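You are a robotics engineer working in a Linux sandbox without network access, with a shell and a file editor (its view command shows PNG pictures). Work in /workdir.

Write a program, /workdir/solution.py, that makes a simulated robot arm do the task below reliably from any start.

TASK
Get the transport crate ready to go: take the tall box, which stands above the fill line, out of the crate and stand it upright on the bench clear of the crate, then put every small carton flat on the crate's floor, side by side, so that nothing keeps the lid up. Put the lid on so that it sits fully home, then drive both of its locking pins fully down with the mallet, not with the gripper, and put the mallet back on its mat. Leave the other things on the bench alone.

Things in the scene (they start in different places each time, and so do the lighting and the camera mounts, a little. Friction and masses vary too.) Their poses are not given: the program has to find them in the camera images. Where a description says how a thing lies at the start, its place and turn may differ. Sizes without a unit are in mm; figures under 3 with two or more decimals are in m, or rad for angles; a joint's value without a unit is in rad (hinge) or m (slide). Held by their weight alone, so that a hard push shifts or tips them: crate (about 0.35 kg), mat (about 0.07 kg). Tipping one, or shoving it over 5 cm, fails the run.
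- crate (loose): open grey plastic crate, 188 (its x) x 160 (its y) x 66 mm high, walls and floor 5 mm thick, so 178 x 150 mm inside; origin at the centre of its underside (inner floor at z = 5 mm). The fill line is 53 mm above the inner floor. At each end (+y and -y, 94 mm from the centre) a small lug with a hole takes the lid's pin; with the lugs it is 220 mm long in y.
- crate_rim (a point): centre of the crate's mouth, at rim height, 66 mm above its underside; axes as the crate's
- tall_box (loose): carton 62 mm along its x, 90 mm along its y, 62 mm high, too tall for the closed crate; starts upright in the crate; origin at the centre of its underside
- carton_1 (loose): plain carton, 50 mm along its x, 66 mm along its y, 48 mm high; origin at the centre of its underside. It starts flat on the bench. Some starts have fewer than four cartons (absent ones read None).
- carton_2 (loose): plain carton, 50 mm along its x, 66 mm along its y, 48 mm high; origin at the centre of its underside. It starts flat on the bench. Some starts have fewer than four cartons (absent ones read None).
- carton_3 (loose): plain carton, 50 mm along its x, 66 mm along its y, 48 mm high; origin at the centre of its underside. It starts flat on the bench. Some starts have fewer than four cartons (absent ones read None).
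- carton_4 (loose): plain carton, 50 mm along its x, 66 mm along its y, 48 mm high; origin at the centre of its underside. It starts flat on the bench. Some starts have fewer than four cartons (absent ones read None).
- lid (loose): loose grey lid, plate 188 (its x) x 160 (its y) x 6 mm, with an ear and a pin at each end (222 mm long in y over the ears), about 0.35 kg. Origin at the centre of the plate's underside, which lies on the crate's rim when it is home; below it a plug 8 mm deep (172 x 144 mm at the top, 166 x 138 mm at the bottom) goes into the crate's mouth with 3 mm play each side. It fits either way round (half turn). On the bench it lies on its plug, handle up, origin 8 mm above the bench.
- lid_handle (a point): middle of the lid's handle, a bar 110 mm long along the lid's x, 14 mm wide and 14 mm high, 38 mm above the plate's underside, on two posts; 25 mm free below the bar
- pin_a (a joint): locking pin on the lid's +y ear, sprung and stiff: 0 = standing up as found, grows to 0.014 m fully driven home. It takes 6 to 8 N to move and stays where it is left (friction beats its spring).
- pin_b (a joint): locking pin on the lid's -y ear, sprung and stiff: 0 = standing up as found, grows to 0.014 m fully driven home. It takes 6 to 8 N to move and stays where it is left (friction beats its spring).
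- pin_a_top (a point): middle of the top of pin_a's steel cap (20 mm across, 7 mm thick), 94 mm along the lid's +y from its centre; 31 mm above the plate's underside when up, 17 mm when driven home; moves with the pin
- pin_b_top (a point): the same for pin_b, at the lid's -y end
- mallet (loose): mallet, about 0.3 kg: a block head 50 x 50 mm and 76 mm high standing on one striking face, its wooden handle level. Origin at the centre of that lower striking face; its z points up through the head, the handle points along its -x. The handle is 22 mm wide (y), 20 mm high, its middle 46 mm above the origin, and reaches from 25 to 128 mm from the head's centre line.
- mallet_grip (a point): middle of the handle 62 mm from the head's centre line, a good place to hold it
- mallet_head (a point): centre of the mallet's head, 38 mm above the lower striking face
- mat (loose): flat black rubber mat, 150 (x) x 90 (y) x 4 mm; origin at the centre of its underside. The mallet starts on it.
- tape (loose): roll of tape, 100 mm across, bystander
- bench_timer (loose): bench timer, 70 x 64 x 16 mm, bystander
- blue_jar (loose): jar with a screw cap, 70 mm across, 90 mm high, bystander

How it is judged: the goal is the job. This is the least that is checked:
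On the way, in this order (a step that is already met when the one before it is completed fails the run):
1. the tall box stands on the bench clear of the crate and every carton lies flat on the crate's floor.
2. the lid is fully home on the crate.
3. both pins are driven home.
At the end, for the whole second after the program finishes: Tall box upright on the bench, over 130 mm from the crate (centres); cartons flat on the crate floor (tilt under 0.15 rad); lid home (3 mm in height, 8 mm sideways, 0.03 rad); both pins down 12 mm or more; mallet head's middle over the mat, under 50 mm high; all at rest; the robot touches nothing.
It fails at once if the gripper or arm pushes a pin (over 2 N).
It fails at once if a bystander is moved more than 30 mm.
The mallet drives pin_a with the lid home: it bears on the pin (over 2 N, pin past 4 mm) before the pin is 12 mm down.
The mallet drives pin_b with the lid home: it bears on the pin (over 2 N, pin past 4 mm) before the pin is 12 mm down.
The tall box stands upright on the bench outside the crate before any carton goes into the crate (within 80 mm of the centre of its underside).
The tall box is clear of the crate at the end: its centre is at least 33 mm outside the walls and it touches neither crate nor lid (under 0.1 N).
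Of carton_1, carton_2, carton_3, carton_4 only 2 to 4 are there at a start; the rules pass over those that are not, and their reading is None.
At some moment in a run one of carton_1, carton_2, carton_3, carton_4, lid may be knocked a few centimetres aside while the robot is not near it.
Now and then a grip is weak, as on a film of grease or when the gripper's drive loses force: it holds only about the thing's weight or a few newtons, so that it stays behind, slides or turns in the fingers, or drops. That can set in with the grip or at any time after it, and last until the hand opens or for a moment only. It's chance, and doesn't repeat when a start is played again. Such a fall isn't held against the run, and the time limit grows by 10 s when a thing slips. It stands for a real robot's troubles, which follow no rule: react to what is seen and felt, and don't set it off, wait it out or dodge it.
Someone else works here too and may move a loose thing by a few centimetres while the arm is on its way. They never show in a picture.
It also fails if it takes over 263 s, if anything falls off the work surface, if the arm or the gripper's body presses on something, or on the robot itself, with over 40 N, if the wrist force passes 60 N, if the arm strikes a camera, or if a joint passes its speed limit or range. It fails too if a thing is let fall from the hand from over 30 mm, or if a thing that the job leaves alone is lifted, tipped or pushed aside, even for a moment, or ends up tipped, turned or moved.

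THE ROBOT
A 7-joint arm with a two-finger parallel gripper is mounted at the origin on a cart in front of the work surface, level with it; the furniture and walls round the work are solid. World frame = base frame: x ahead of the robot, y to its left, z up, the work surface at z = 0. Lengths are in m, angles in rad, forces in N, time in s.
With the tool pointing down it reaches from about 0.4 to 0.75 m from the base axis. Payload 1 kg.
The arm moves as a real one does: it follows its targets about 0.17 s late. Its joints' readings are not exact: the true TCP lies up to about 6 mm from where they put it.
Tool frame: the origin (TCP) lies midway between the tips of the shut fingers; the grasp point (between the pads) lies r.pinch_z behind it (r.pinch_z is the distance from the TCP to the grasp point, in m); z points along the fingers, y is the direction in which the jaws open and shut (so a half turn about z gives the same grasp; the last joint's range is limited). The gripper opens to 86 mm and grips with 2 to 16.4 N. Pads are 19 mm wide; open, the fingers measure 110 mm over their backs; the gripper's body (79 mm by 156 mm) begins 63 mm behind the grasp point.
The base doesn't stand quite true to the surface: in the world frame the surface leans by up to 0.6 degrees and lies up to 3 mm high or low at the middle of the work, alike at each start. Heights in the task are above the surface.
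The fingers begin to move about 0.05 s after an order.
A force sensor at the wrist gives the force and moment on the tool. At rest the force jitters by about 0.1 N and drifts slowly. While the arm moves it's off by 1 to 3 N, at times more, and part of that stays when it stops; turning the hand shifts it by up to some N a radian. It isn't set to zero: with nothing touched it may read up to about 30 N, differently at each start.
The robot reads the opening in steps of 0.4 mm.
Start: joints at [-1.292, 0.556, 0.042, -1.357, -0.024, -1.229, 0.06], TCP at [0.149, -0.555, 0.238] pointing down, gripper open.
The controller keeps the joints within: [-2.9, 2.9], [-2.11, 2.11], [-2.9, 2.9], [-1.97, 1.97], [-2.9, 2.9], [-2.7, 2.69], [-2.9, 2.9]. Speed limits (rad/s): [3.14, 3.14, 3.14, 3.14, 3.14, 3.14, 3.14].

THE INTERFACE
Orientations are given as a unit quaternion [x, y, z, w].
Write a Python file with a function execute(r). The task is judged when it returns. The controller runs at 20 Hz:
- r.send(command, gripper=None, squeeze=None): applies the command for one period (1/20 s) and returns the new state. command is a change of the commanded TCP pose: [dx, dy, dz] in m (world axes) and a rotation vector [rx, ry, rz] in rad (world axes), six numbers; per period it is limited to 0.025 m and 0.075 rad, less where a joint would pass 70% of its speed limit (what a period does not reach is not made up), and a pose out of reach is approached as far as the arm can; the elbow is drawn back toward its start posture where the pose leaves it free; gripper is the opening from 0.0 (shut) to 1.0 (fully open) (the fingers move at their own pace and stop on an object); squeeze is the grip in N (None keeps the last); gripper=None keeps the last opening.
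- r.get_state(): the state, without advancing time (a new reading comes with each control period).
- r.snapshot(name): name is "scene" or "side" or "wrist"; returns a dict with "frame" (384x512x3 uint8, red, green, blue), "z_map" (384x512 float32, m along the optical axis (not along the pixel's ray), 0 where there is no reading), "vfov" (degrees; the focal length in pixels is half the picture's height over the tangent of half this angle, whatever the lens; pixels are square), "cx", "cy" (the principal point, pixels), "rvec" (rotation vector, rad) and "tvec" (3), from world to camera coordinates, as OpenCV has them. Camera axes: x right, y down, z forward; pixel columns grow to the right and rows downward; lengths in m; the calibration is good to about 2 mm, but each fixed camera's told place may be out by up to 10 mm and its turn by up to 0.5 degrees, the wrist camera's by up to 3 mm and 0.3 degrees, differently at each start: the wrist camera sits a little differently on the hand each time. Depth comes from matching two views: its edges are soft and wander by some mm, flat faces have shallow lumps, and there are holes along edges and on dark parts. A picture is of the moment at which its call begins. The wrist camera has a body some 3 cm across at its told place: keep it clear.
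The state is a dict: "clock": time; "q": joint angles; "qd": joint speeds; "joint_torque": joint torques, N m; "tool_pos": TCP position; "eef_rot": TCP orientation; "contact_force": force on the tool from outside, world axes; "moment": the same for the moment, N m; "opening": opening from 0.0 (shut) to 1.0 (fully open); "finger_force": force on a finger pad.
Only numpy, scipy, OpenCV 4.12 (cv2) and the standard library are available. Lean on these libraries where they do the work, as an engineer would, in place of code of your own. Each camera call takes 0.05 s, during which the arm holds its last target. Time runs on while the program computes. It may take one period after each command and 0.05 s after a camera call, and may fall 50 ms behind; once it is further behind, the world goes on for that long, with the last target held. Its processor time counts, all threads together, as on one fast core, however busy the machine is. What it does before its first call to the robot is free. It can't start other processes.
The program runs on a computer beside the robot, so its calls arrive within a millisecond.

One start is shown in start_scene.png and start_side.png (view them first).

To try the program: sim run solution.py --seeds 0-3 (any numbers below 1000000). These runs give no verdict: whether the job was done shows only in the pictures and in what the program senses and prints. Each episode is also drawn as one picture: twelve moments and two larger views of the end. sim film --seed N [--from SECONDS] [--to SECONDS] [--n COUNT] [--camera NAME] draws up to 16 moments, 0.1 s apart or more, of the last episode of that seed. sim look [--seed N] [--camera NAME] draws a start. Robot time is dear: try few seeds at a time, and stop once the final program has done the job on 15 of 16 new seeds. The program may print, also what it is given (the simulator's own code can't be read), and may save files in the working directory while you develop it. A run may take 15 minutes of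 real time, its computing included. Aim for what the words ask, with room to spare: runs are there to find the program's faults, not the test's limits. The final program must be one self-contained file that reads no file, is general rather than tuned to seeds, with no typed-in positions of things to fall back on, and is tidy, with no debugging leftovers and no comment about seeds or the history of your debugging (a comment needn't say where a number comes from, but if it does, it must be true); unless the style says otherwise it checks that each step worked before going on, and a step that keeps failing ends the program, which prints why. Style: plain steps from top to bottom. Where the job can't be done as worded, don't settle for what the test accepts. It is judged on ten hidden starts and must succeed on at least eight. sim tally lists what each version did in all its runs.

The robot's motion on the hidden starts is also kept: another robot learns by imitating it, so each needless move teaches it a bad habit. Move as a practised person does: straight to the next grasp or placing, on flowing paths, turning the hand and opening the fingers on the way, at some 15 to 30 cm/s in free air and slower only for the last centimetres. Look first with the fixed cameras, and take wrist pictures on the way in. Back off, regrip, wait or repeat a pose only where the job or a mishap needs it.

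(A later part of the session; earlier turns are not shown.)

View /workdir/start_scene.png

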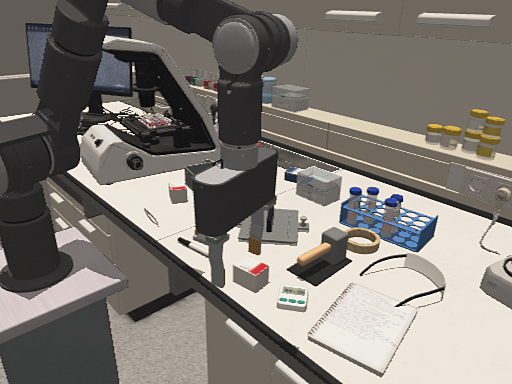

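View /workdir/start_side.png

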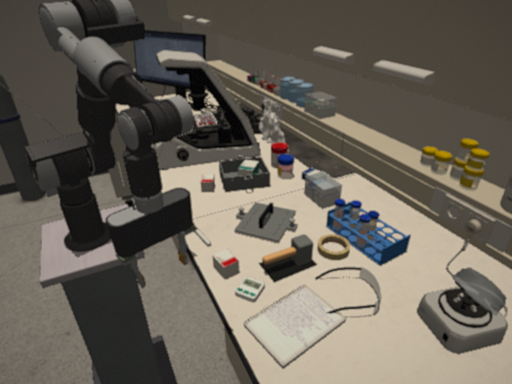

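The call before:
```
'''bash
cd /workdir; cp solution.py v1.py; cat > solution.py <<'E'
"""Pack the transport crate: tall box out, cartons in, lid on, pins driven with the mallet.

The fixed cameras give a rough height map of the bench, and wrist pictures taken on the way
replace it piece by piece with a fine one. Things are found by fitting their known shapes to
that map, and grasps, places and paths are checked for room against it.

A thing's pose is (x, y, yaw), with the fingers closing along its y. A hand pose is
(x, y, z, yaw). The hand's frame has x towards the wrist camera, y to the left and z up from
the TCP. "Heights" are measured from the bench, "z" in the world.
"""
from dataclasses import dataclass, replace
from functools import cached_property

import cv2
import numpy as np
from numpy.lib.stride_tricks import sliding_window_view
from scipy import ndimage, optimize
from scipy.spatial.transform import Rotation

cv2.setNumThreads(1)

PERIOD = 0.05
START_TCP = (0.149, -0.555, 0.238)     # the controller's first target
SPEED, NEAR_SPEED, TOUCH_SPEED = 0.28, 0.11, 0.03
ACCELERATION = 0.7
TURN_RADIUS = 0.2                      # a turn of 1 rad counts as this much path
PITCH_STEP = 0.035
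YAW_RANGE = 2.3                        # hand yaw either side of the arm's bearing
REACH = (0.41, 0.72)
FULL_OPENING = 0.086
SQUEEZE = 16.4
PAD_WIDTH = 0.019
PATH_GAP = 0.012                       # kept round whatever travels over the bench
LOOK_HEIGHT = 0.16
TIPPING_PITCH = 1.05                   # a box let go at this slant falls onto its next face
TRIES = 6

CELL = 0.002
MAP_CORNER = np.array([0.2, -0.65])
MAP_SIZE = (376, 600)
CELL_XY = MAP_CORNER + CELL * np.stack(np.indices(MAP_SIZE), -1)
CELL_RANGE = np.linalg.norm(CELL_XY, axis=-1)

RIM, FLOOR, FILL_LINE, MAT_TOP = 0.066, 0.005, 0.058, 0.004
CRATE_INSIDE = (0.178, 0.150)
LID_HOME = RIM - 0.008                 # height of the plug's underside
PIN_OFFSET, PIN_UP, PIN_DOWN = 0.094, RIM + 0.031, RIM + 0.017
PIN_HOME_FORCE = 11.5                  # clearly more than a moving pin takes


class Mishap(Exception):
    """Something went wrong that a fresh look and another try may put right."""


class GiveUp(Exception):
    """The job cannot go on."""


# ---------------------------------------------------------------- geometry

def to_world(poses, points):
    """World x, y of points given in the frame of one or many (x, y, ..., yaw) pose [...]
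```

    pose, seen, agrees = fit_shape(shades, MAT_SHADES, scene.mat, 0.09, np.pi)
    if found := seen > 0.3 and agrees > 0.8:
        scene.mat = pose
    return found


# ---------------------------------------------------------------- moving about

def lowest_safe(scene, path):
    """The lowest z at each point of a path at which hand and load clear what is on the bench."""
    solids = scene.arm.solids()
    obstacles = cv2.dilate(np.minimum(scene.bench.obstacles(), 0.115), disc(PATH_GAP))
    heights = (obstacles[cells(to_world(path, solids))] - solids[:, 2]).max(-1)
    return heights + PATH_GAP + scene.bench.level(path)


def plan_arc(scene, goal, rise):
    """Up, over and down to the goal, with corners as round as the things below allow."""
    start = scene.arm.pose
    length = max(np.linalg.norm(goal[:2] - start[:2]), 1e-4)
    corner = min(length / 2, 0.08)
    t = np.linspace(0, 1, 16)
    along = np.r_[corner * t ** 2, np.linspace(corner, length - corner, 22)[1:-1],
                  length - corner * t[::-1] ** 2]
    path = start + np.outer(along / length, goal - start)

    # Turn the hand where it swings clear of tall things.
    swing = np.linalg.norm(scene.arm.solids()[:, :2], axis=1).max()
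    free = np.clip((scene.bench.tall_distance[cells(path)] - swing) / 0.03, 0.02, 1)
    progress = np.cumsum(np.r_[0, np.diff(along) + 1e-9] * free)
    share = progress / progress[-1]
    path[:, 3] = start[3] + (goal[3] - start[3]) * (share + ease(share)) / 2

    safe = lowest_safe(scene, path)
    cruise = max(safe.max(), goal[2]) + min(0.022, corner)
    path[:, 2] = cruise
    fall = (1 - t[:-1]) ** 2
    for part, end in ((slice(0, 15), start[2] + rise), (slice(-1, -16, -1), goal[2])):
        path[part, 2] -= fall * np.clip(cruise - end, 0, ((cruise - safe[part]) / fall).min())
    path[:, 2] += max(start[2] - cruise, 0) * (1 - (along / length) ** 3)
    return np.vstack([start, path, goal])


def check_load(scene, points):
    """See how the load sits in the hand now."""
    arm = scene.arm
    load = arm.load.measured(points)
    if load is None:
        raise Mishap(f"the {arm.load.thing.name} cannot be made out between the fingers")
    arm.load = load
    scene.without_lifted = scene.bench.height


def fly(scene, aim):
    """Travel to just above where the approach begins, looking and re-aiming on the way.

    aim() gives the final hand pose and the z at which hand or load first comes between other
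    things. Its last answer is returned.
    """
    arm = scene.arm

    def hover():
        return np.r_[goal[:2], max(entry + 0.02, RIM + 0.01), goal[3]]

    goal, entry = aim()
    path = plan_arc(scene, hover(), 0.0 if arm.speed else 0.01)
    while True:
        length = resample(path)[1][-1]
        leave = 0.0 if length < 0.14 else max(0.09, length - 0.16)
        path = arm.follow(path, SPEED, NEAR_SPEED, leave, force_limit=14.0)
        if path is None:
            raise Mishap("the hand met something on its way")
        if leave == 0:
            arm.finish_shaping()
        points = scene.bench.look()
        if arm.load:
            check_load(scene, points)
        goal, entry = aim()
        if leave == 0 and np.linalg.norm((hover() - arm.pose) * [1, 1, 1, 0.1]) < 0.02:
            return goal, entry
        path, s = resample(path)
        path += np.outer(ease(s / (0.85 * s[-1])), hover() - path[-1])
        sideways = np.linalg.norm(path[:, :2] - goal[:2], axis=1) > 0.01
        if (sideways & (lowest_safe(scene, path) > path[:, 2] + PATH_GAP)).any():
            path = plan_arc(scene, hover(), 0.0)


def come_down(arm, goal, entry, end_speed=0.0):
    """Line up above the entry height, then go straight down. False if stopped by a touch."""
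    arm.finish_shaping()
    lined_up = np.r_[goal[:2], min(entry + 0.01, arm.pose[2]), goal[3]]
    u = np.linspace(0, 1, 10)
    path = arm.pose + np.outer(u * (2 - u), lined_up - arm.pose)
    path[:, 2] = arm.pose[2] + u * u * (lined_up[2] - arm.pose[2])
    return arm.follow(np.vstack([path, goal]), NEAR_SPEED, end_speed, force_limit=7.0) is not None


def yaw_options(xy, yaw, period=np.pi):
    """The hand yaws, a period apart, that the last joint can take at a place."""
    turns = wrap(yaw - bearing(xy), period) + period * np.arange(-12, 13)
    return bearing(xy) + turns[np.abs(turns) <= YAW_RANGE]


def best_hand_pose(scene, poses, height, last, solids=BODY, extra_cost=0.0):
    """Of some hand poses (x, y, yaw), the one that leaves room and needs least turning."""
    solids = pitched(solids, scene.arm.next_pitch)
    spare = room(poses, height, solids, scene.bench.obstacles())
    turning = np.abs(poses[:, 2] - (scene.arm.pose if last is None else last)[3])
    cost = turning + 0.2 * np.abs(poses[:, 2] - bearing(poses)) + extra_cost
    x, y, yaw = poses[np.argmin(cost + 250 * np.maximum(0.022 - spare, 0))]
    return np.array([x, y, scene.bench.level([x, y]) + height, yaw])


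# ---------------------------------------------------------------- picking and placing

def finger_plan(bench, sighting):
    """The opening and sideways shift that best fit the fingers in beside a thing, and the room."""
    thing, pose = sighting.thing, sighting.pose
    obstacles = np.where(thing.mask(pose, 0.005), 0, bench.fine)
    plays = np.arange(0.002, min(0.0125, (FULL_OPENING - thing.width) / 2), 0.001)
    chosen, rooms = [], []
    for side in (1, -1):
        faces = np.c_[np.full(len(plays), thing.grip_x), side * (thing.width / 2 + plays)]
        spare = room(at_z(to_world(pose, faces), pose[2]), sighting.base + thing.grip_height,
                     finger(side, 0.0), obstacles)
        spare = np.minimum(spare, plays)
        chosen.append(plays[spare.argmax()])
        rooms.append(spare.max())
    return thing.width + sum(chosen), (chosen[0] - chosen[1]) / 2, min(rooms)


def way_out(bench, sighting):
    """The sideways step that takes a thing out from under whatever overhangs it."""
    thing, pose = sighting.thing, sighting.pose
    own = np.zeros(MAP_SIZE)
    for block in thing.blocks:
        own[footprint(pose, block.points(), 0.008)] = sighting.base + block.top
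    above = thing.mask(pose) & morph(bench.fine > own + 0.008, cv2.MORPH_OPEN, 0.002)
    if sighting.leans() or sighting.base > 0.003 or above.sum() < 15:
        return np.zeros(2)
    away = pose[:2] - CELL_XY[above].mean(0)
    depth = distance_to(~thing.mask(pose))[above].max()
    return away / np.linalg.norm(away) * (1.4 * depth + 0.006)


def pick(scene, sighting, before_aiming=lambda: None):
    """Fly to a thing, grip it, and lift it far enough to see that it has come along."""
    arm, bench = scene.arm, scene.bench
    goal = None

    def aim():
        nonlocal goal
        before_aiming()
        sighting.update(bench)
        thing, pose = sighting.thing, sighting.pose
        if not sighting.exact:
            poses = np.array([[*pose[:2], np.clip(arm.pose[3] - bearing(pose), -1, 1)]])
            poses[:, 2] += bearing(pose)
            arm.next_opening = min(thing.width + 0.024, FULL_OPENING)
        else:
            arm.next_opening, shift, _ = finger_plan(bench, sighting)
            xy = to_world(pose, [[thing.grip_x, shift]])[0]
            poses = np.array([[*xy, yaw] for yaw in yaw_options(xy, pose[2])])
        base = sighting.base + (poses[0, :2] - pose[:2]) @ sighting.slope
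        goal = best_hand_pose(scene, poses, base + thing.grip_height, goal)
        top = max(base + thing.top + 0.05 * np.hypot(*sighting.slope), RIM * (base > 0.003))
        return goal, bench.level(goal) + top

    goal, entry = fly(scene, aim)
    sighting.confirm()
    thing = sighting.thing
    if not come_down(arm, goal, entry):
        raise Mishap(f"the fingers touched something on their way down to the {thing.name}")
    arm.move_fingers(0.0)
    if abs(arm.gap() - thing.width) > 0.006:
        raise Mishap(f"the fingers did not close squarely on the {thing.name}")

    facing = 1 if np.cos(sighting.pose[2] - goal[3]) > 0 else -1
    shift = np.array([to_local(goal, sighting.pose)[0, 0], 0.0, -thing.grip_height])
    turn = np.arctan(to_world([0, 0, -goal[3]], [sighting.slope])[0, 0])
    arm.load = gripped = Load(thing, facing, shift, turn, arm.gap())
    sideways = way_out(bench, sighting)
    bench.set_height(thing.mask(sighting.pose, 0.005), min(max(sighting.base, 0.0), FLOOR))
    scene.lifted, scene.without_lifted = sighting, bench.height
    if sideways.any():
        arm.follow([goal + [0, 0, 0.003, 0], goal + [*sideways, 0.003, 0]], NEAR_SPEED)
    down = arm.pose.copy()
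    arm.rise(0.03, NEAR_SPEED)
    check_load(scene, bench.look())
    slid = gripped.shift[2] - arm.load.shift[2] > 0.007 or abs(arm.load.turn - turn) > 0.08
    if slid and not sighting.leans():
        arm.halt()
        arm.follow([down], TOUCH_SPEED * 2, force_limit=7.0)
        arm.release()
        raise Mishap(f"the grip on the {thing.name} did not hold")


def level_load(arm):
    """Pitch the hand so that a load which has turned in the fingers hangs level."""
    if abs(arm.load.turn + arm.next_pitch) > 0.04:
        arm.next_pitch = np.clip(-arm.load.turn, -0.5, 0.5)


def set_down(scene, goal, entry):
    """Lower the load until it stands, let go, and see that it has stayed as it was put."""
    arm, bench, sighting = scene.arm, scene.bench, scene.lifted
    name = arm.load.thing.name
    base = goal[2] - bench.level(goal) - arm.hang()
    if come_down(arm, goal + [0, 0, 0.006, 0], entry, TOUCH_SPEED):
        arm.follow([goal - [0, 0, 0.001, 0]], TOUCH_SPEED, force_limit=9.0)
    if arm.pose[2] > goal[2] + 0.003:
        check_load(scene, bench.look())
        if arm.pose[2] - bench.level(goal) - arm.hang() > base + 0.004:
            raise Mishap(f"the {name} came down on something")
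    arm.step(arm.pose)
    load = arm.load
    arm.release()

    load = load.measured(bench.look())
    if load is None or abs(load.turn + arm.pitch) > 0.035:
        return False
    origin = load.origin(arm.pitch)
    if abs(arm.state["tool_pos"][2] + origin[2] - bench.level(goal) - base) > 0.003:
        return False
    yaw = arm.pose[3] + (0.0 if load.facing > 0 else np.pi)
    sighting.pose = np.r_[to_world(arm.pose, [origin])[0], yaw]
    sighting.base, sighting.slope = base, (0.0, 0.0)
    for block in load.thing.blocks:
        bench.set_height(footprint(sighting.pose, block.points()), base + block.top)
    scene.lifted = None
    return True


def place(scene, aim):
    """Carry the load to where aim() says and leave it standing there."""
    name = scene.arm.load.thing.name
    if not set_down(scene, *fly(scene, aim)):
        raise Mishap(f"the {name} did not stay as it was put")


def free_spot(scene, last):
    """A hand pose that stands the load on bare bench, well clear of everything."""
    arm, bench = scene.arm, scene.bench
    bare = np.where(bench.is_fine, (bench.height < 0.0035) & (bench.shade > 0.25),
                    (bench.height < 0.011) & (bench.shade > 0.45))
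    distance = distance_to(~morph(bare, cv2.MORPH_CLOSE, 0.002))
    allowed = (CELL_RANGE > REACH[0]) & (CELL_RANGE < REACH[1]) & (distance > 0.035)
    spots = CELL_XY[::4, ::4][allowed[::4, ::4]]
    spots = spots[np.linalg.norm(spots - scene.crate.pose[:2], axis=1) > 0.17]
    reference = arm.pose if last is None else last
    yaws = reference[3] + np.linspace(-np.pi, np.pi, 25)[slice(6, 19) if not arm.next_pitch else ...]
    poses = np.vstack([reference[[0, 1, 3]][None][:last is not None],
                       np.c_[np.repeat(spots, len(yaws), 0), np.tile(yaws, len(spots))]])
    off_bearing = np.abs(poses[:, 2] - bearing(poses))
    if arm.next_pitch > 0.5:        # a steeply pitched hand is only in reach side-on
        poses = poses[np.abs(off_bearing - np.pi / 2) < 0.35]
    else:
        poses = poses[off_bearing < YAW_RANGE]

    block = arm.load.thing.blocks[0]
    spare = distance[cells(to_world(poses, outline(block.sx, block.sy + 0.01, step=0.015)))].min(-1)
    cost = (np.linalg.norm(poses[:, :2] - reference[:2], axis=1)
            + 0.1 * np.abs(poses[:, 2] - reference[3])
            + 0.4 * (1 - np.minimum(spare / 0.035, 1)) ** 2)
    order = np.argsort(cost)
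    poses = poses[order[spare[order] > 0.006]]
    body = pitched(np.vstack([BODY, fingers(arm.gap() + 0.014)]), arm.next_pitch)
    for start in range(0, len(poses), 200):
        batch = poses[start:start + 200]
        for x, y, yaw in batch[room(batch, arm.hang(), body, bench.obstacles()) > 0.012]:
            return np.array([x, y, bench.level([x, y]) + arm.hang(), yaw])
    raise GiveUp(f"there is no free place on the bench for the {arm.load.thing.name}")


def put_on_bench(scene, tip_over=False):
    """Stand the box in the hand on a free spot, or tip it onto its next face there."""
    arm, goal = scene.arm, None

    def aim():
        nonlocal goal
        if tip_over:
            arm.next_pitch = TIPPING_PITCH - arm.load.turn
        else:
            level_load(arm)
        goal = free_spot(scene, goal)
        return goal, goal[2] + 0.02

    if not set_down(scene, *fly(scene, aim)):
        look_around(scene)


def look_around(scene):
    """Let go, rise for a wide view, and find the thing last lifted if it is not accounted for."""
    arm = scene.arm
    if arm.gap() > 0.008 and arm.opening == 0:
        arm.release()
    arm.next_opening, arm.next_pitch = FULL_OPENING, 0.0
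    arm.follow([np.r_[arm.pose[:2], max(arm.pose[2], LOOK_HEIGHT), arm.pose[3]]], SPEED)
    arm.finish_shaping()
    scene.bench.look()
    scene.crate.update(scene.bench)
    if scene.lifted:
        find_fallen(scene)


def stand_on_bench(scene, sighting, is_done):
    """Move a box to the bench, tipping it from face to face until its top is up."""
    squares = 0
    for _ in range(10):
        if not scene.arm.load:
            if is_done():
                return
            tip_over = not (sighting.right_way_up or sighting.leans())
            choose_grip(scene, sighting, tip_over, squares)
            squares += abs(sighting.thing.blocks[0].sx - sighting.thing.width) < 0.005
            pick(scene, sighting)
        put_on_bench(scene, not (sighting.right_way_up or sighting.leans()))
    raise GiveUp(f"the {sighting.thing.name} could not be stood the right way up")


def choose_grip(scene, sighting, tip_over, squares):
    """Decide across which sides to grip a box that is out of place."""
    other = replace(sighting)
    other.turn_crosswise()
    if other.thing.width > FULL_OPENING - 0.01:
        return
    here, there = finger_plan(scene.bench, sighting)[2], finger_plan(scene.bench, other)[2]
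    if min(here, there) < 0.002 or not tip_over:
        change = there > here + 0.002
    elif abs(other.thing.width - sighting.thing.width) > 0.005:
        change = other.thing.width > sighting.thing.width
    else:       # square from above: every other time, change the axis of tipping
        same_axis = abs(wrap(sighting.pose[2] - scene.arm.pose[3], np.pi)) < np.pi / 4
        change = same_axis == (squares % 2 == 0)
    if change:
        sighting.turn_crosswise()


# ---------------------------------------------------------------- the steps

def take_out_tall_box(scene):
    tall_box, crate = scene.tall_box, scene.crate

    def find_crate():
        if crate.update(scene.bench) and not tall_box.exact:
            tall_box.pose = crate.pose.copy()

    def is_out():
        return tall_box.stands_on(0.0) and np.linalg.norm((tall_box.pose - crate.pose)[:2]) > 0.16

    if not scene.arm.load and tall_box.stands_on(FLOOR):
        pick(scene, tall_box, find_crate)
    stand_on_bench(scene, tall_box, is_out)


def free_slot(scene):
    """The next place for a carton, in the crate's frame; None if there is no room for one."""
    bench, pose = scene.bench, scene.crate.pose
    inside = footprint(pose, patch(*CRATE_INSIDE) * 0.92)
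    distance = distance_to(inside & morph(bench.height > 0.02, cv2.MORPH_OPEN, 0.004)) - CELL
    shifts = patch(0.028, 0.008, 0.002)
    in_gaps = [(outline(0.05, 0.066), 0.005), (patch(0.078, PAD_WIDTH, 0.005), 0.004)]
    rows = bench.tall_distance[cells(to_world(pose, SLOTS * [0, 1]))]
    for slot in SLOTS[np.lexsort((-np.linalg.norm(to_world(pose, SLOTS), axis=1), -rows))]:
        spots = slot + shifts
        cost, spare = np.linalg.norm(shifts, axis=1), np.full(len(spots), 0.1)
        for points, wanted in in_gaps:
            local = spots[:, None] + points
            to_walls = (np.divide(CRATE_INSIDE, 2) - np.abs(local)).min(-1)
            to_cartons = distance[cells(to_world(pose, local.reshape(-1, 2)))]
            gaps = np.minimum(to_walls, to_cartons.reshape(to_walls.shape)).min(-1)
            cost += 10 * np.maximum(wanted - gaps, 0)
            spare = np.minimum(spare, gaps)
        if spare[cost.argmin()] > 0.0015:
            return spots[cost.argmin()]
    return None


def worst_packed_carton(scene):
    """The carton in the crate that lies farthest from any of the slots."""
    crate = scene.crate.pose
    cartons = [Sighting(CARTON, np.r_[xy, 0.0], FLOOR, 0.04, 0.7)
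               for xy in carton_lumps(scene.bench, footprint(crate, patch(*CRATE_INSIDE)))]
    cartons = [carton for carton in cartons if carton.update(scene.bench)]
    if not cartons:
        raise GiveUp("there is no room in the crate for another carton")
    return max(cartons, key=lambda carton: (
        np.linalg.norm(SLOTS - to_local(crate, carton.pose), axis=1).min()
        + 0.03 * abs(wrap(carton.pose[2] - crate[2] - np.pi / 2, np.pi))))


def is_packed(scene, carton):
    inside = (np.abs(to_local(scene.crate.pose, carton.pose)) < np.divide(CRATE_INSIDE, 2)).all()
    return inside and carton.stands_on(FLOOR)


def next_carton(scene):
    """The nearest loose carton that the fingers can get at; None if all are in the crate."""
    cartons = [Sighting(CARTON, np.r_[xy, 0.0], reach=0.05) for xy in loose_cartons(scene)]
    if cartons and free_slot(scene) is None:
        return worst_packed_carton(scene)
    cartons.sort(key=lambda carton: np.linalg.norm(carton.pose[:2] - scene.arm.pose[:2]))
    for carton in cartons:
        if not carton.update(scene.bench) or finger_plan(scene.bench, carton)[2] > 0:
            return carton
    return cartons[0] if cartons else None


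def pack_carton(scene):
    """Put one carton into the crate. False if there is none left."""
    arm, bench, carton = scene.arm, scene.bench, scene.carton
    if carton and not is_packed(scene, carton) and not (arm.load and arm.load.thing is CARTON):
        stand_on_bench(scene, carton, lambda: carton.stands_on(0.0))
    if not arm.load:
        scene.carton = carton = next_carton(scene)
        if carton is None:
            return False
        if carton.exact and finger_plan(bench, carton)[2] == 0:
            choose_grip(scene, carton, False, 0)
        pick(scene, carton)
    if arm.load.thing is not CARTON or not carton.right_way_up or free_slot(scene) is None:
        put_on_bench(scene)
        return True
    goal = None

    def aim():
        nonlocal goal
        level_load(arm)
        scene.crate.update(bench)
        if (slot := free_slot(scene)) is None:
            raise Mishap("a carton in the crate lies in the way")
        xy = to_world(scene.crate.pose, [slot])[0]
        poses = arm.poses_over(xy, yaw_options(xy, scene.crate.pose[2] + np.pi / 2))
        goal = best_hand_pose(scene, poses, FLOOR + arm.hang(), goal)
        return goal, goal[2] + RIM - FLOOR

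    place(scene, aim)
    return True


def pack_cartons(scene):
    for _ in range(4 + TRIES):
        if not persist(scene, pack_carton):
            break
    else:
        raise GiveUp("the cartons keep ending up outside the crate")
    inside = footprint(scene.crate.pose, patch(*CRATE_INSIDE) * 0.85)
    if morph(inside & (scene.bench.fine > FILL_LINE), cv2.MORPH_OPEN, 0.006).any():
        raise GiveUp("something in the crate stands above the fill line")


def lid_is_home(scene):
    off = scene.lid.pose - scene.crate.pose
    return (scene.lid.stands_on(LID_HOME) and np.linalg.norm(off[:2]) < 0.007
            and abs(wrap(off[2], np.pi)) < 0.05)


def put_lid_on(scene):
    arm, goal = scene.arm, None
    if not arm.load:
        if lid_is_home(scene):
            return
        pick(scene, scene.lid)

    def aim():
        nonlocal goal
        level_load(arm)
        scene.crate.update(scene.bench)
        xy = scene.crate.pose[:2]
        poses = arm.poses_over(xy, yaw_options(xy, scene.crate.pose[2]))
        goal = best_hand_pose(scene, poses, LID_HOME + arm.hang(), goal)
        return goal, goal[2] + RIM - LID_HOME

    place(scene, aim)


def pin_place(scene, end):
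    yaw = scene.crate.pose[2] + wrap(scene.lid.pose[2] - scene.crate.pose[2], np.pi)
    return to_world(np.r_[scene.lid.pose[:2], yaw], [[0.0, end * PIN_OFFSET]])[0]


def drive_pin(scene, end):
    """Bring the mallet's face down on a pin and bear on it until it is felt to stop."""
    arm, bench, goal = scene.arm, scene.bench, None

    def aim():
        nonlocal goal
        if abs(arm.load.turn) > 0.3:
            raise Mishap("the mallet has turned in the fingers")
        level_load(arm)
        scene.lid.update(bench)
        xy = pin_place(scene, end)
        yaws = yaw_options(xy, (arm.pose if goal is None else goal)[3], np.pi / 12)
        # The nearer the pin is to the grip, the less it twists the handle in the fingers.
        poses = np.vstack([arm.poses_over(xy, yaws, beyond) for beyond in (0.008, -0.005)])
        goal = best_hand_pose(scene, poses, PIN_DOWN + arm.hang(), goal,
                              extra_cost=np.repeat([0.0, 0.8], len(yaws)))
        return goal, goal[2] + PIN_UP - PIN_DOWN

    goal, entry = fly(scene, aim)
    scene.lid.confirm()
    come_down(arm, np.r_[goal[:2], entry + 0.005, goal[3]], entry, TOUCH_SPEED)
    arm.follow([goal - [0, 0, 0.008, 0]], TOUCH_SPEED, force_limit=PIN_HOME_FORCE)
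    check_load(scene, bench.look())
    face = arm.state["tool_pos"][2] + arm.load.origin(arm.pitch)[2] - bench.level(goal)
    if face > PIN_DOWN + 0.0015:
        raise Mishap("a pin did not go fully down")
    bench.set_height(footprint(np.r_[pin_place(scene, end), 0.0], circle(0.012)), PIN_DOWN)


def return_mallet(scene):
    """Lay the mallet along its mat, the head well inside the edges."""
    arm, goal, found = scene.arm, None, False

    def aim():
        nonlocal goal, found
        level_load(arm)
        found |= find_mat(scene)
        poses = arm.poses_over(scene.mat, yaw_options(scene.mat, scene.mat[2]), 0.03)
        solids = np.vstack([BODY, fingers(arm.gap() + 0.014), arm.load.undersides(0.0)[:60]])
        goal = best_hand_pose(scene, poses, MAT_TOP + arm.hang(), goal, solids)
        return goal, goal[2] + 0.02

    goal, entry = fly(scene, aim)
    if not found:
        raise Mishap("the mat cannot be made out")
    if not set_down(scene, goal, entry):
        look_around(scene)


def drive_pins(scene):
    if scene.arm.load:
        return_mallet(scene)
    if not scene.lid.update(scene.bench):
        find_lid_on_crate(scene)
    pick(scene, scene.mallet)
    scene.pins_up.sort(key=lambda end: -np.linalg.norm(pin_place(scene, end) - scene.mat[:2]))
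    while scene.pins_up:
        drive_pin(scene, scene.pins_up[0])
        scene.pins_up.pop(0)


def find_lid_on_crate(scene):
    """Find a lid that has been knocked out of its seat, and put it on again."""
    around = footprint(scene.crate.pose, circle(0.18))
    scene.lifted, scene.without_lifted = scene.lid, np.where(around, 0, scene.bench.height)
    find_fallen(scene)
    persist(scene, put_lid_on)


def put_mallet_back(scene):
    for _ in range(TRIES):
        if not scene.arm.load:
            head = to_local(scene.mat, scene.mallet.pose)
            if scene.mallet.stands_on(MAT_TOP) and (np.abs(head) < [0.06, 0.03]).all():
                return
            pick(scene, scene.mallet)
        return_mallet(scene)
    raise GiveUp("the mallet does not stay on its mat")


def persist(scene, step):
    """Do a step; after a mishap get clear, look again and retry."""
    for attempt in range(TRIES):
        try:
            if attempt:
                scene.arm.halt()
                if scene.arm.load:
                    scene.arm.rise(0.02)
                else:
                    look_around(scene)
            return step(scene)
        except Mishap as mishap:
            print(f"{scene.arm.state['clock']:.1f} s: {mishap}")
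    raise GiveUp(f"{step.__name__.replace('_', ' ')} failed {TRIES} times")


def execute(r):
    scene = Scene(r)
    try:
        persist(scene, take_out_tall_box)
        pack_cartons(scene)
        persist(scene, put_lid_on)
        persist(scene, drive_pins)
        persist(scene, put_mallet_back)
        scene.arm.follow([scene.arm.pose + [0, 0, 0.08, 0]], SPEED)
        print("Done: tall box out, cartons in, lid home, pins driven, mallet on its mat.")
    except GiveUp as reason:
        print(f"Stopped: {reason}.")
E
cat > hooks.py <<'E'
import numpy as np
def install(sol,pr):
    r4=lambda a:np.round(np.asarray(a,float),4).tolist()
    def wrapf(obj,name,after):
        f=getattr(obj,name)
        def g(*a,**k):
            o=f(*a,**k);after(o,*a,**k);return o
        g.__name__=name;setattr(obj,name,g)
    wrapf(sol.Sighting,'fit',lambda o,s,g:pr('  fit',s.thing.name,r4(o[0]),'base %.4f seen %.2f agr %.2f'%(s.base,o[1],o[2]),r4(s.slope) if s.leans() else ''))
    def meas(o,l,p):
        if o is None:pr('MEASURE none');return
        big=abs(o.turn-l.turn)>0.03 or np.abs(o.shift-l.shift).max()>0.0035
        pr('SLID' if big else '  meas',l.thing.name,'turn %.3f'%o.turn,r4(o.shift),r4(o.shift-l.shift))
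    wrapf(sol.Load,'measured',meas)
    wrapf(sol,'finger_plan',lambda o,b,s:pr('  fingers',r4(o)))
    wrapf(sol,'free_slot',lambda o,s:pr('  slot',None if o is None else r4(o)))
    wrapf(sol,'free_spot',lambda o,s,l:pr('  spot',r4(o)))
    wrapf(sol,'find_mat',lambda o,s:pr('  mat',o,r4(s.mat)))
    wrapf(sol,'loose_cartons',lambda o,s:pr('  loose',r4(o)))
    def bhp(o,s,poses,h,last,solids=sol.BODY,extra_cost=0):
        pr('  pose',r4(o),'room %.3f'%sol.room(o[None],h,solids,s.bench.obstacles())[0] if ROOM else '')
    wrapf(sol,'best_hand_pose',bhp)
    def ff(o,s):pr('FALLEN',[(x.thing.name,x.thing.top,r4(x.pose),round(x.base,4),r4(x.slope),x.right_way_up) for x in (s.tall_box,s.carton,s.lid,s.mallet) if x and x.agreement==0.7])
    wrapf(sol,'find_fallen',ff)
    wrapf(sol,'plan_arc',lambda o,s,g,r:pr('  arc top %.3f'%o[:,2].max()))
    wrapf(sol,'way_out',lambda o,b,s:pr('WAYOUT',r4(o)) if o.any() else None)
    wrapf(sol,'set_down',lambda o,s,g,e:pr('  setdown' if o else 'SETDOWN',o,r4(s.arm.state['tool_pos']-g[:3])))
    wrapf(sol.Arm,'move_fingers',lambda o,a,op:pr('  gap %.4f ff %.1f'%(a.gap(),a.state['finger_force']),r4(a.state['tool_pos']-a.pose[:3])))
    def dp(o,s,e):
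        a=s.arm;pr('pin',e,'face %.4f'%(a.state['tool_pos'][2]+a.load.origin(a.pitch)[2]-s.bench.level(a.pose)),'turn %.3f'%a.load.turn,r4(a.pose))
    wrapf(sol,'drive_pin',dp)
ROOM=False
E
cat > dbg.py <<'E'
import sys,pickle,time,traceback,types,os,json
import numpy as np
sys.path.insert(0,'/workdir')
def load(n):
    m=types.ModuleType(n);sys.modules[n]=m;exec(compile(open('/workdir/%s.py'%n).read(),n+'.py','exec'),m.__dict__);return m
sol=load('solution');hooks=load('hooks')
FAULT=json.load(open('/workdir/fault.json')) if os.path.exists('/workdir/fault.json') else None
class Proxy:
    def __init__(s,r):s.r=r;s.log=[];s.pinch_z=r.pinch_z;s.t=0;s.grips=0;s.closed=False;s.t0=0
    def get_state(s):
        a=s.r.get_state();s.log.append(('get',None,a));return a
    def send(s,*a):
        a=list(a);c=a[1]==0
        if c and not s.closed:s.grips+=1;s.t0=s.t
        s.closed=c;a0=list(a)
        for n,t0,t1,op,sq in FAULT or []:
            if c and s.grips==n and t0<=s.t-s.t0<t1:a[1]=op;a[2]=sq
        b=s.r.send(*a);s.t=b['clock'];s.log.append(('send',a0,b));return b
    def snapshot(s,n):
        a=s.r.snapshot(n);s.log.append(('snap',n,a));return a
def execute(r):
    p=Proxy(r);out=[]
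    def pr(*a):
        out.append('%.2f '%p.t+' '.join(map(str,a)))
        if not str(a[0]).startswith('  '):print(out[-1])
    sol.print=pr;hooks.install(sol,pr)
    try: sol.execute(p)
    except Exception as e: print(traceback.format_exc())
    finally:
        key='%d'%(time.time()*1000);os.mkdir('/workdir/d/run_'+key)
        for i in range(0,len(p.log),100):pickle.dump(p.log[i:i+100],open('/workdir/d/run_%s/%05d.pkl'%(key,i),'wb'))
        open('/workdir/d/run_%s/log.txt'%key,'w').write('\n'.join(out)+'\n');print('KEY',key)
E
cat > run.sh <<'E'
#!/bin/bash
sim run dbg.py --seeds $1 > d/out.txt 2>&1
awk '/^seed [0-9]+:/{s=$2;sub(":","",s)} /KEY/{print s,$2}' d/out.txt | while read s k; do rm -rf d/s$s; mv d/run_$k d/s$s; done
grep -v -e KEY -e 'printed:' d/out.txt | sed 's/(forces smoothed.*limit)//'
E
cat > lg.py <<'E'
import pickle,glob
def load(s):return sum((pickle.load(open(f,'rb')) for f in sorted(glob.glob('/workdir/d/s%s/*.pkl'%s))),[])
E
sed -i "s#log=pickle.load(open('d/s%s.pkl'%sys.argv\[1\],'rb'))#import lg;log=lg.load(sys.argv[1])#" tr.py sh.py; rm -f d/s?.pkl d/s?.txt d/run_*; df -h . | tail -1; ./run.sh 4; cat d/s4/log.txt
```

```text
/dev/vda        252G  2.5G   79G   4% /
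seed 4: ran (49.65 s, 0.1 s of it while the program computed)
  peaks : {'wrist_N': 9.74, 'joint_speed': 0.38}
    6.20 SLID tall box turn 0.008 [0.0422, 0.0, -0.0334] [0.0422, 0.0, -0.0014]
    7.10 SLID tall box turn 0.004 [0.0011, 0.0, -0.0334] [-0.0411, 0.0, 0.0]
    11.85 SLID carton turn 0.004 [0.0481, 0.0, -0.0194] [0.0481, 0.0, -0.0014]
    12.60 SLID carton turn -0.157 [-0.0041, 0.0, -0.0186] [-0.0522, 0.0, 0.0009]
    13.55 SLID carton turn 0.003 [-0.0041, 0.0, -0.0195] [0.0, 0.0, -0.001]
    15.25 SLID carton turn 0.010 [0.0745, 0.0, -0.0199] [0.0786, 0.0, -0.0003]
    22.30 SETDOWN False [0.0002, -0.0004, -0.0001]
    22.30 22.3 s: the carton did not stay as it was put
    23.35 FALLEN [('carton', 0.048, [0.5814, 0.1349, 1.3453], np.float64(0.0052), [0.0, 0.0], np.True_)]
    39.10 SLID mallet turn -0.032 [-0.041, 0.0, -0.0304] [0.0, 0.0, 0.0002]
    39.10 pin 1 face 0.0828 turn -0.032 [0.5761, 0.2319, 0.1127, -1.4772]
    41.80 SLID mallet turn -0.099 [-0.041, 0.0, -0.0304] [0.0, 0.0, 0.0]
    41.80 pin -1 face 0.0834 turn -0.099 [0.5347, 0.0473, 0.1099, -1.4772]
    44.35 SLID mallet turn -0.099 [-0.046, 0.0, -0.0302] [-0.005, 0.0, -0.0]
    48.30 Done: tall box out, cartons in, lid home, pins driven, mallet on its mat.
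seed 4 drawn, picture: /workdir/pics/film_31_4.png
1 run
0.00   fit crate [0.472, 0.124, -1.5708] base 0.0000 seen 0.00 agr 0.50 
0.00   fit tall box [0.5, 0.152, -1.5708] base 0.0050 seen 0.00 agr 0.50 
0.00   pose [0.552, 0.204, 0.037, -0.646] 
0.00   arc top 0.238
0.90   fit crate [0.472, 0.124, -1.5708] base 0.0000 seen 0.00 agr 0.50 
0.90   fit tall box [0.5, 0.152, -1.5708] base 0.0050 seen 0.00 agr 0.50 
0.90   pose [0.552, 0.204, 0.0357, -0.646] 
1.55   fit crate [0.4994, 0.1206, 1.1043] base 0.0000 seen 0.08 agr 0.59 
1.55   fit tall box [0.5, 0.152, -1.5708] base 0.0050 seen 0.00 agr 0.50 
1.55   pose [0.552, 0.204, 0.0371, -0.646] 
2.20   fit crate [0.4752, 0.1651, -0.3244] base 0.0000 seen 0.16 agr 0.67 
2.20   fit tall box [0.5502, 0.1388, -0.6493] base 0.0050 seen 0.07 agr 0.88 
2.20   pose [0.552, 0.204, 0.0382, -0.646] 
2.85   fit crate [0.5766, 0.1815, 1.3589] base 0.0000 seen 0.37 agr 0.74 
2.85   fit tall box [0.5194, 0.1739, 1.1543] base 0.0050 seen 0.84 agr 0.95 
2.85   fingers [0.084, 0.0, 0.011]
2.85   pose [0.5194, 0.1739, 0.0381, 1.1543] 
3.60   fit crate [0.551, 0.1735, -0.2204] base 0.0000 seen 0.88 agr 0.85 
3.60   fit tall box [0.5192, 0.1738, 1.2304] base 0.0050 seen 0.98 agr 0.95 
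3.60   fingers [0.08, -0.002, 0.006]
3.60   pose [0.521, 0.1731, 0.0377, 1.2304] 
4.25   fit crate [0.5518, 0.1743, -0.2146] base 0.0000 seen 0.91 agr 0.91 
4.25   fit tall box [0.5191, 0.1747, 1.2297] base 0.0050 seen 0.99 agr 0.96 
4.25   fingers [0.079, -0.0025, 0.006]
4.25   pose [0.5214, 0.1739, 0.0374, 1.2297] 
4.95   fit crate [0.5514, 0.175, -0.2141] base 0.0000 seen 0.95 agr 0.95 
4.95   fit tall box [0.519, 0.1758, 1.2308] base 0.0050 seen 0.99 agr 0.97 
4.95   fingers [0.079, -0.0025, 0.006]
4.95   pose [0.5213, 0.175, 0.0371, 1.2308] 
5.90   gap 0.0621 ff 16.4 [-0.0008, -0.0004, 0.0011]
6.20 SLID tall box turn 0.008 [0.0422, 0.0, -0.0334] [0.0422, 0.0, -0.0014]
6.20   spot [0.368, 0.214, 0.0332, 1.2308]
6.20   arc top 0.163
7.10 SLID tall box turn 0.004 [0.0011, 0.0, -0.0334] [-0.0411, 0.0, 0.0]
7.10   spot [0.368, 0.214, 0.034, 1.2308]
7.90   meas tall box turn 0.009 [0.0011, 0.0, -0.0335] [0.0, 0.0, -0.0]
7.90   spot [0.368, 0.214, 0.0345, 1.2308]
9.00   gap 0.0758 ff 0.0 [0.0004, -0.0001, 0.001]
9.00   meas tall box turn 0.005 [0.0011, 0.0, -0.0341] [0.0, 0.0, -0.0006]
9.00   setdown True [0.0004, -0.0001, -0.0]
9.00   loose [[0.454, 0.0282], [0.4206, -0.1404]]
9.00   slot [0.038, -0.036]
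9.00   fit carton [0.4559, 0.0296, 1.1103] base 0.0000 seen 0.99 agr 0.95 
9.00   fingers [0.074, 0.0, 0.012]
9.00   fingers [0.074, 0.0, 0.012]
9.00   fit carton [0.4559, 0.0296, 1.112] base 0.0000 seen 0.99 agr 0.95 
9.00   fingers [0.074, 0.0, 0.012]
9.00   pose [0.4559, 0.0296, 0.0177, 1.112] 
9.00   arc top 0.100
10.00   fit carton [0.4552, 0.0298, 1.107] base 0.0000 seen 0.99 agr 0.95 
10.00   fingers [0.074, 0.0, 0.012]
10.00   pose [0.4552, 0.0298, 0.0179, 1.107] 
10.50   fit carton [0.4546, 0.0296, 1.1117] base 0.0000 seen 0.99 agr 0.96 
10.50   fingers [0.074, 0.0, 0.012]
10.50   pose [0.4546, 0.0296, 0.0176, 1.1117] 
11.55   gap 0.0502 ff 16.4 [0.0002, -0.0004, 0.0012]
11.85 SLID carton turn 0.004 [0.0481, 0.0, -0.0194] [0.0481, 0.0, -0.0014]
11.85   slot [0.038, -0.036]
11.85   fit crate [0.5512, 0.1749, -0.2123] base 0.0000 seen 0.99 agr 0.96 
11.85   slot [0.038, -0.036]
11.85   pose [0.5707, 0.0846, 0.0241, 1.3585] 
11.85   arc top 0.127
12.60 SLID carton turn -0.157 [-0.0041, 0.0, -0.0186] [-0.0522, 0.0, 0.0009]
12.60   fit crate [0.5512, 0.1748, -0.2134] base 0.0000 seen 0.98 agr 0.96 
12.60   slot [0.038, -0.036]
12.60   pose [0.5816, 0.1356, 0.0238, 1.3574] 
13.55 SLID carton turn 0.003 [-0.0041, 0.0, -0.0195] [0.0, 0.0, -0.001]
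13.55   fit crate [0.5521, 0.174, -0.2166] base 0.0000 seen 0.97 agr 0.96 
13.55   slot [0.038, -0.036]
13.55   pose [0.5824, 0.1347, 0.0246, 1.3542] 
15.25   gap 0.0635 ff 0.0 [0.0002, -0.0005, 0.0008]
15.25 SLID carton turn 0.010 [0.0745, 0.0, -0.0199] [0.0786, 0.0, -0.0003]
15.25   setdown True [0.0002, -0.0005, -0.0002]
15.25   loose [[0.4206, -0.1404]]
15.25   slot [0.038, -0.036]
15.25   fit carton [0.4207, -0.1387, -1.4318] base 0.0000 seen 1.00 agr 0.95 
15.25   fingers [0.074, 0.0, 0.012]
15.25   fingers [0.074, 0.0, 0.012]
15.25   fit carton [0.4207, -0.1387, -1.4327] base 0.0000 seen 1.00 agr 0.95 
15.25   fingers [0.074, 0.0, 0.012]
15.25   pose [0.4207, -0.1387, 0.0166, 1.7089] 
15.25   arc top 0.101
16.60   fit carton [0.4207, -0.1387, -1.4337] base 0.0000 seen 1.00 agr 0.95 
16.60   fingers [0.074, 0.0, 0.012]
16.60   pose [0.4207, -0.1387, 0.0167, 1.7079] 
17.20   fit carton [0.4206, -0.1387, -1.4336] base 0.0000 seen 1.00 agr 0.94 
17.20   fingers [0.074, 0.0, 0.012]
17.20   pose [0.4206, -0.1387, 0.0168, 1.708] 
17.70   fit carton [0.4198, -0.1395, -1.4369] base 0.0000 seen 1.00 agr 0.95 
17.70   fingers [0.074, 0.0, 0.012]
17.70   pose [0.4198, -0.1395, 0.0168, 1.7047] 
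18.75   gap 0.0502 ff 16.4 [-0.0, -0.0004, 0.0011]
19.05   meas carton turn -0.001 [0.0, 0.0, -0.0194] [0.0, 0.0, -0.0014]
19.05   slot [-0.038, -0.036]
19.05   fit crate [0.5519, 0.1743, -0.2177] base 0.0000 seen 0.98 agr 0.93 
19.05   slot [-0.038, -0.036]
19.05   pose [0.5071, 0.1474, 0.0231, 1.3531] 
19.05   arc top 0.126
19.95   meas carton turn 0.000 [0.0, 0.0, -0.0194] [0.0, 0.0, 0.0]
19.95   fit crate [0.5519, 0.1743, -0.2175] base 0.0000 seen 0.98 agr 0.93 
19.95   slot [-0.038, -0.036]
19.95   pose [0.5071, 0.1474, 0.0241, 1.3533] 
20.40   meas carton turn -0.001 [0.0, 0.0, -0.0194] [0.0, 0.0, -0.0]
20.40   fit crate [0.5518, 0.1741, -0.2154] base 0.0000 seen 0.98 agr 0.93 
20.40   slot [-0.038, -0.036]
20.40   pose [0.507, 0.1471, 0.0245, 1.3554] 
20.90   meas carton turn -0.002 [0.0, 0.0, -0.0195] [0.0, 0.0, -0.0001]
20.90   fit crate [0.5519, 0.1743, -0.2124] base 0.0000 seen 0.98 agr 0.95 
20.90   slot [-0.038, -0.036]
20.90   pose [0.5071, 0.1471, 0.0247, 1.3584] 
22.30   gap 0.0635 ff 0.0 [0.0002, -0.0004, 0.0009]
22.30   meas carton turn 0.007 [0.0, 0.0, -0.0199] [0.0, 0.0, -0.0004]
22.30 SETDOWN False [0.0002, -0.0004, -0.0001]
22.30 22.3 s: the carton did not stay as it was put
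23.35   fit crate [0.5519, 0.1746, -0.2151] base 0.0000 seen 0.95 agr 0.94 
23.35   fit carton [0.5814, 0.1349, 1.3453] base 0.0052 seen 1.00 agr 0.90 
23.35   fit carton [0.5084, 0.1521, -0.2058] base -0.0128 seen 1.00 agr 0.86 
23.35 FALLEN [('carton', 0.048, [0.5814, 0.1349, 1.3453], np.float64(0.0052), [0.0, 0.0], np.True_)]
23.35   loose []
23.35   fit lid [0.584, -0.1885, 1.053] base 0.0000 seen 0.79 agr 0.88 
23.35   fingers [0.038, 0.0, 0.012]
23.35   pose [0.584, -0.1885, 0.0252, 1.053] 
23.35   arc top 0.160
24.15   fit lid [0.5842, -0.1883, 1.0544] base 0.0000 seen 0.81 agr 0.88 
24.15   fingers [0.038, 0.0, 0.012]
24.15   pose [0.5842, -0.1883, 0.0253, 1.0544] 
24.65   fit lid [0.5854, -0.1885, 1.0611] base 0.0000 seen 0.92 agr 0.89 
24.65   fingers [0.038, 0.0, 0.012]
24.65   pose [0.5854, -0.1885, 0.0251, 1.0611] 
25.10   fit lid [0.5854, -0.1892, 1.0658] base 0.0000 seen 0.97 agr 0.93 
25.10   fingers [0.038, 0.0, 0.012]
25.10   pose [0.5854, -0.1892, 0.0245, 1.0658] 
26.10   gap 0.0137 ff 16.4 [-0.0001, -0.0003, 0.0013]
26.40   meas lid turn 0.001 [0.0, 0.0, -0.0278] [0.0, 0.0, -0.0018]
26.40   fit crate [0.5519, 0.1744, -0.2142] base 0.0000 seen 0.97 agr 0.94 
26.40   pose [0.5519, 0.1744, 0.0839, -0.2142] 
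26.40   arc top 0.134
27.30   meas lid turn 0.001 [0.0, 0.0, -0.0278] [0.0, 0.0, 0.0]
27.30   fit crate [0.5519, 0.1744, -0.2139] base 0.0000 seen 0.97 agr 0.94 
27.30   pose [0.5519, 0.1744, 0.0851, -0.2139] 
27.95   meas lid turn 0.000 [0.0, 0.0, -0.0278] [0.0, 0.0, 0.0]
27.95   fit crate [0.5521, 0.1743, -0.2127] base 0.0000 seen 0.97 agr 0.94 
27.95   pose [0.5521, 0.1743, 0.0858, -0.2127] 
28.30   meas lid turn 0.001 [0.0, 0.0, -0.0278] [0.0, 0.0, -0.0]
28.30   fit crate [0.5522, 0.1735, -0.2142] base 0.0000 seen 0.96 agr 0.93 
28.30   pose [0.5521, 0.1735, 0.0862, -0.2142] 
28.75   meas lid turn -0.000 [0.0, 0.0, -0.0277] [0.0, 0.0, 0.0]
28.75   fit crate [0.5522, 0.1735, -0.2144] base 0.0000 seen 0.95 agr 0.93 
28.75   pose [0.5522, 0.1735, 0.0862, -0.2144] 
29.80   gap 0.0274 ff 0.0 [-0.0002, -0.0008, -0.0009]
29.80   meas lid turn 0.002 [0.0, 0.0, -0.0264] [0.0, 0.0, 0.0013]
29.80   setdown True [-0.0002, -0.0008, -0.0019]
29.80   fit lid [0.5528, 0.174, -0.2188] base 0.0580 seen 1.00 agr 0.96 
29.80   fit mallet [0.4828, -0.349, 1.6162] base 0.0030 seen 0.91 agr 0.81 
29.80   fingers [0.046, 0.0, 0.0064]
29.80   pose [0.4847, -0.39, 0.0293, -1.5254] 
29.80   arc top 0.145
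30.85   fit mallet [0.4828, -0.349, 1.6162] base 0.0030 seen 0.91 agr 0.81 
30.85   fingers [0.046, 0.0, 0.0064]
30.85   pose [0.4847, -0.39, 0.0299, -1.5254] 
31.50   fit mallet [0.4827, -0.3488, 1.6178] base 0.0030 seen 0.91 agr 0.82 
31.50   fingers [0.046, 0.0, 0.006]
31.50   pose [0.4846, -0.3898, 0.0307, -1.5238] 
32.15   fit mallet [0.4858, -0.3491, 1.5582] base 0.0030 seen 0.94 agr 0.83 
32.15   fingers [0.045, 0.0005, 0.006]
32.15   pose [0.4848, -0.39, 0.0312, -1.5834] 
32.60   fit mallet [0.4862, -0.3501, 1.64] base 0.0030 seen 0.91 agr 0.90 
32.60   fingers [0.046, 0.0, 0.012]
32.60   pose [0.4891, -0.391, 0.0312, -1.5016] 
33.10   fit mallet [0.4855, -0.3506, 1.6644] base 0.0030 seen 0.94 agr 0.97 
33.10   fingers [0.046, 0.0, 0.012]
33.10   pose [0.4894, -0.3914, 0.031, -1.4772] 
34.30   gap 0.0220 ff 16.4 [0.0001, -0.0008, 0.0006]
34.60   meas mallet turn 0.003 [-0.041, 0.0, -0.0307] [0.0, 0.0, -0.0007]
34.60   fit lid [0.5524, 0.1724, -0.2275] base 0.0580 seen 0.94 agr 0.96 
34.60   pose [0.5767, 0.2312, 0.1124, -1.4772] 
34.60   arc top 0.175
35.50   meas mallet turn 0.001 [-0.041, 0.0, -0.0305] [0.0, 0.0, 0.0002]
35.50   fit lid [0.5524, 0.1724, -0.2276] base 0.0580 seen 0.94 agr 0.96 
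35.50   pose [0.5767, 0.2312, 0.1131, -1.4772] 
36.15   meas mallet turn 0.001 [-0.041, 0.0, -0.0305] [0.0, 0.0, 0.0]
36.15   fit lid [0.5524, 0.1724, -0.2279] base 0.0580 seen 0.94 agr 0.96 
36.15   pose [0.5767, 0.2312, 0.114, -1.4772] 
36.80   meas mallet turn 0.001 [-0.041, 0.0, -0.0305] [0.0, 0.0, -0.0]
36.80   fit lid [0.5523, 0.1724, -0.2293] base 0.0580 seen 0.94 agr 0.96 
36.80   pose [0.5768, 0.2311, 0.1148, -1.4772] 
37.35   meas mallet turn 0.002 [-0.041, 0.0, -0.0306] [0.0, 0.0, -0.0]
37.35   fit lid [0.5522, 0.1724, -0.2279] base 0.0580 seen 0.93 agr 0.96 
37.35   pose [0.5765, 0.2312, 0.1149, -1.4772] 
37.85   meas mallet turn 0.001 [-0.041, 0.0, -0.0306] [0.0, 0.0, 0.0]
37.85   fit lid [0.5528, 0.1729, -0.216] base 0.0580 seen 0.93 agr 0.96 
37.85   pose [0.5761, 0.2319, 0.1144, -1.4772] 
39.10 SLID mallet turn -0.032 [-0.041, 0.0, -0.0304] [0.0, 0.0, 0.0002]
39.10 pin 1 face 0.0828 turn -0.032 [0.5761, 0.2319, 0.1127, -1.4772]
39.10   fit lid [0.5527, 0.1729, -0.2238] base 0.0580 seen 0.96 agr 0.96 
39.10   pose [0.535, 0.0474, 0.1117, -1.4772] 
39.10   arc top 0.176
40.00   meas mallet turn -0.029 [-0.041, 0.0, -0.0305] [0.0, 0.0, -0.0001]
40.00   fit lid [0.5525, 0.1728, -0.2245] base 0.0580 seen 0.94 agr 0.96 
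40.00   pose [0.5347, 0.0474, 0.1125, -1.4772] 
40.50   meas mallet turn -0.031 [-0.041, 0.0, -0.0304] [0.0, 0.0, 0.0001]
40.50   fit lid [0.5525, 0.1727, -0.2247] base 0.0580 seen 0.95 agr 0.96 
40.50   pose [0.5347, 0.0473, 0.1126, -1.4772] 
41.80 SLID mallet turn -0.099 [-0.041, 0.0, -0.0304] [0.0, 0.0, 0.0]
41.80 pin -1 face 0.0834 turn -0.099 [0.5347, 0.0473, 0.1099, -1.4772]
41.80   mat True [0.4551, -0.362, 0.1322]
41.80   pose [0.466, -0.3606, 0.0311, 0.1322] 
41.80   arc top 0.147
43.15   meas mallet turn -0.099 [-0.041, 0.0, -0.0302] [0.0, 0.0, 0.0002]
43.15   mat True [0.4551, -0.362, 0.1322]
43.15   pose [0.466, -0.3605, 0.0316, 0.1322] 
44.35 SLID mallet turn -0.099 [-0.046, 0.0, -0.0302] [-0.005, 0.0, -0.0]
44.35   mat True [0.4554, -0.361, 0.1373]
44.35   pose [0.4713, -0.3589, 0.0323, 0.1373] 
45.55   meas mallet turn -0.103 [-0.046, 0.0, -0.03] [0.0, 0.0, 0.0002]
45.55   mat True [0.4553, -0.361, 0.1369]
45.55   pose [0.4713, -0.3588, 0.0323, 0.1369] 
46.30   meas mallet turn -0.102 [-0.046, 0.0, -0.0301] [0.0, 0.0, -0.0]
46.30   mat True [0.4552, -0.3616, 0.1314]
46.30   pose [0.4712, -0.3595, 0.032, 0.1314] 
47.40   gap 0.0354 ff 0.0 [-0.0008, 0.0, 0.0008]
47.40   meas mallet turn -0.098 [-0.046, 0.0, -0.0306] [0.0, 0.0, -0.0005]
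47.40   setdown True [-0.0008, 0.0, -0.0002]
48.30 Done: tall box out, cartons in, lid home, pins driven, mallet on its mat.
```

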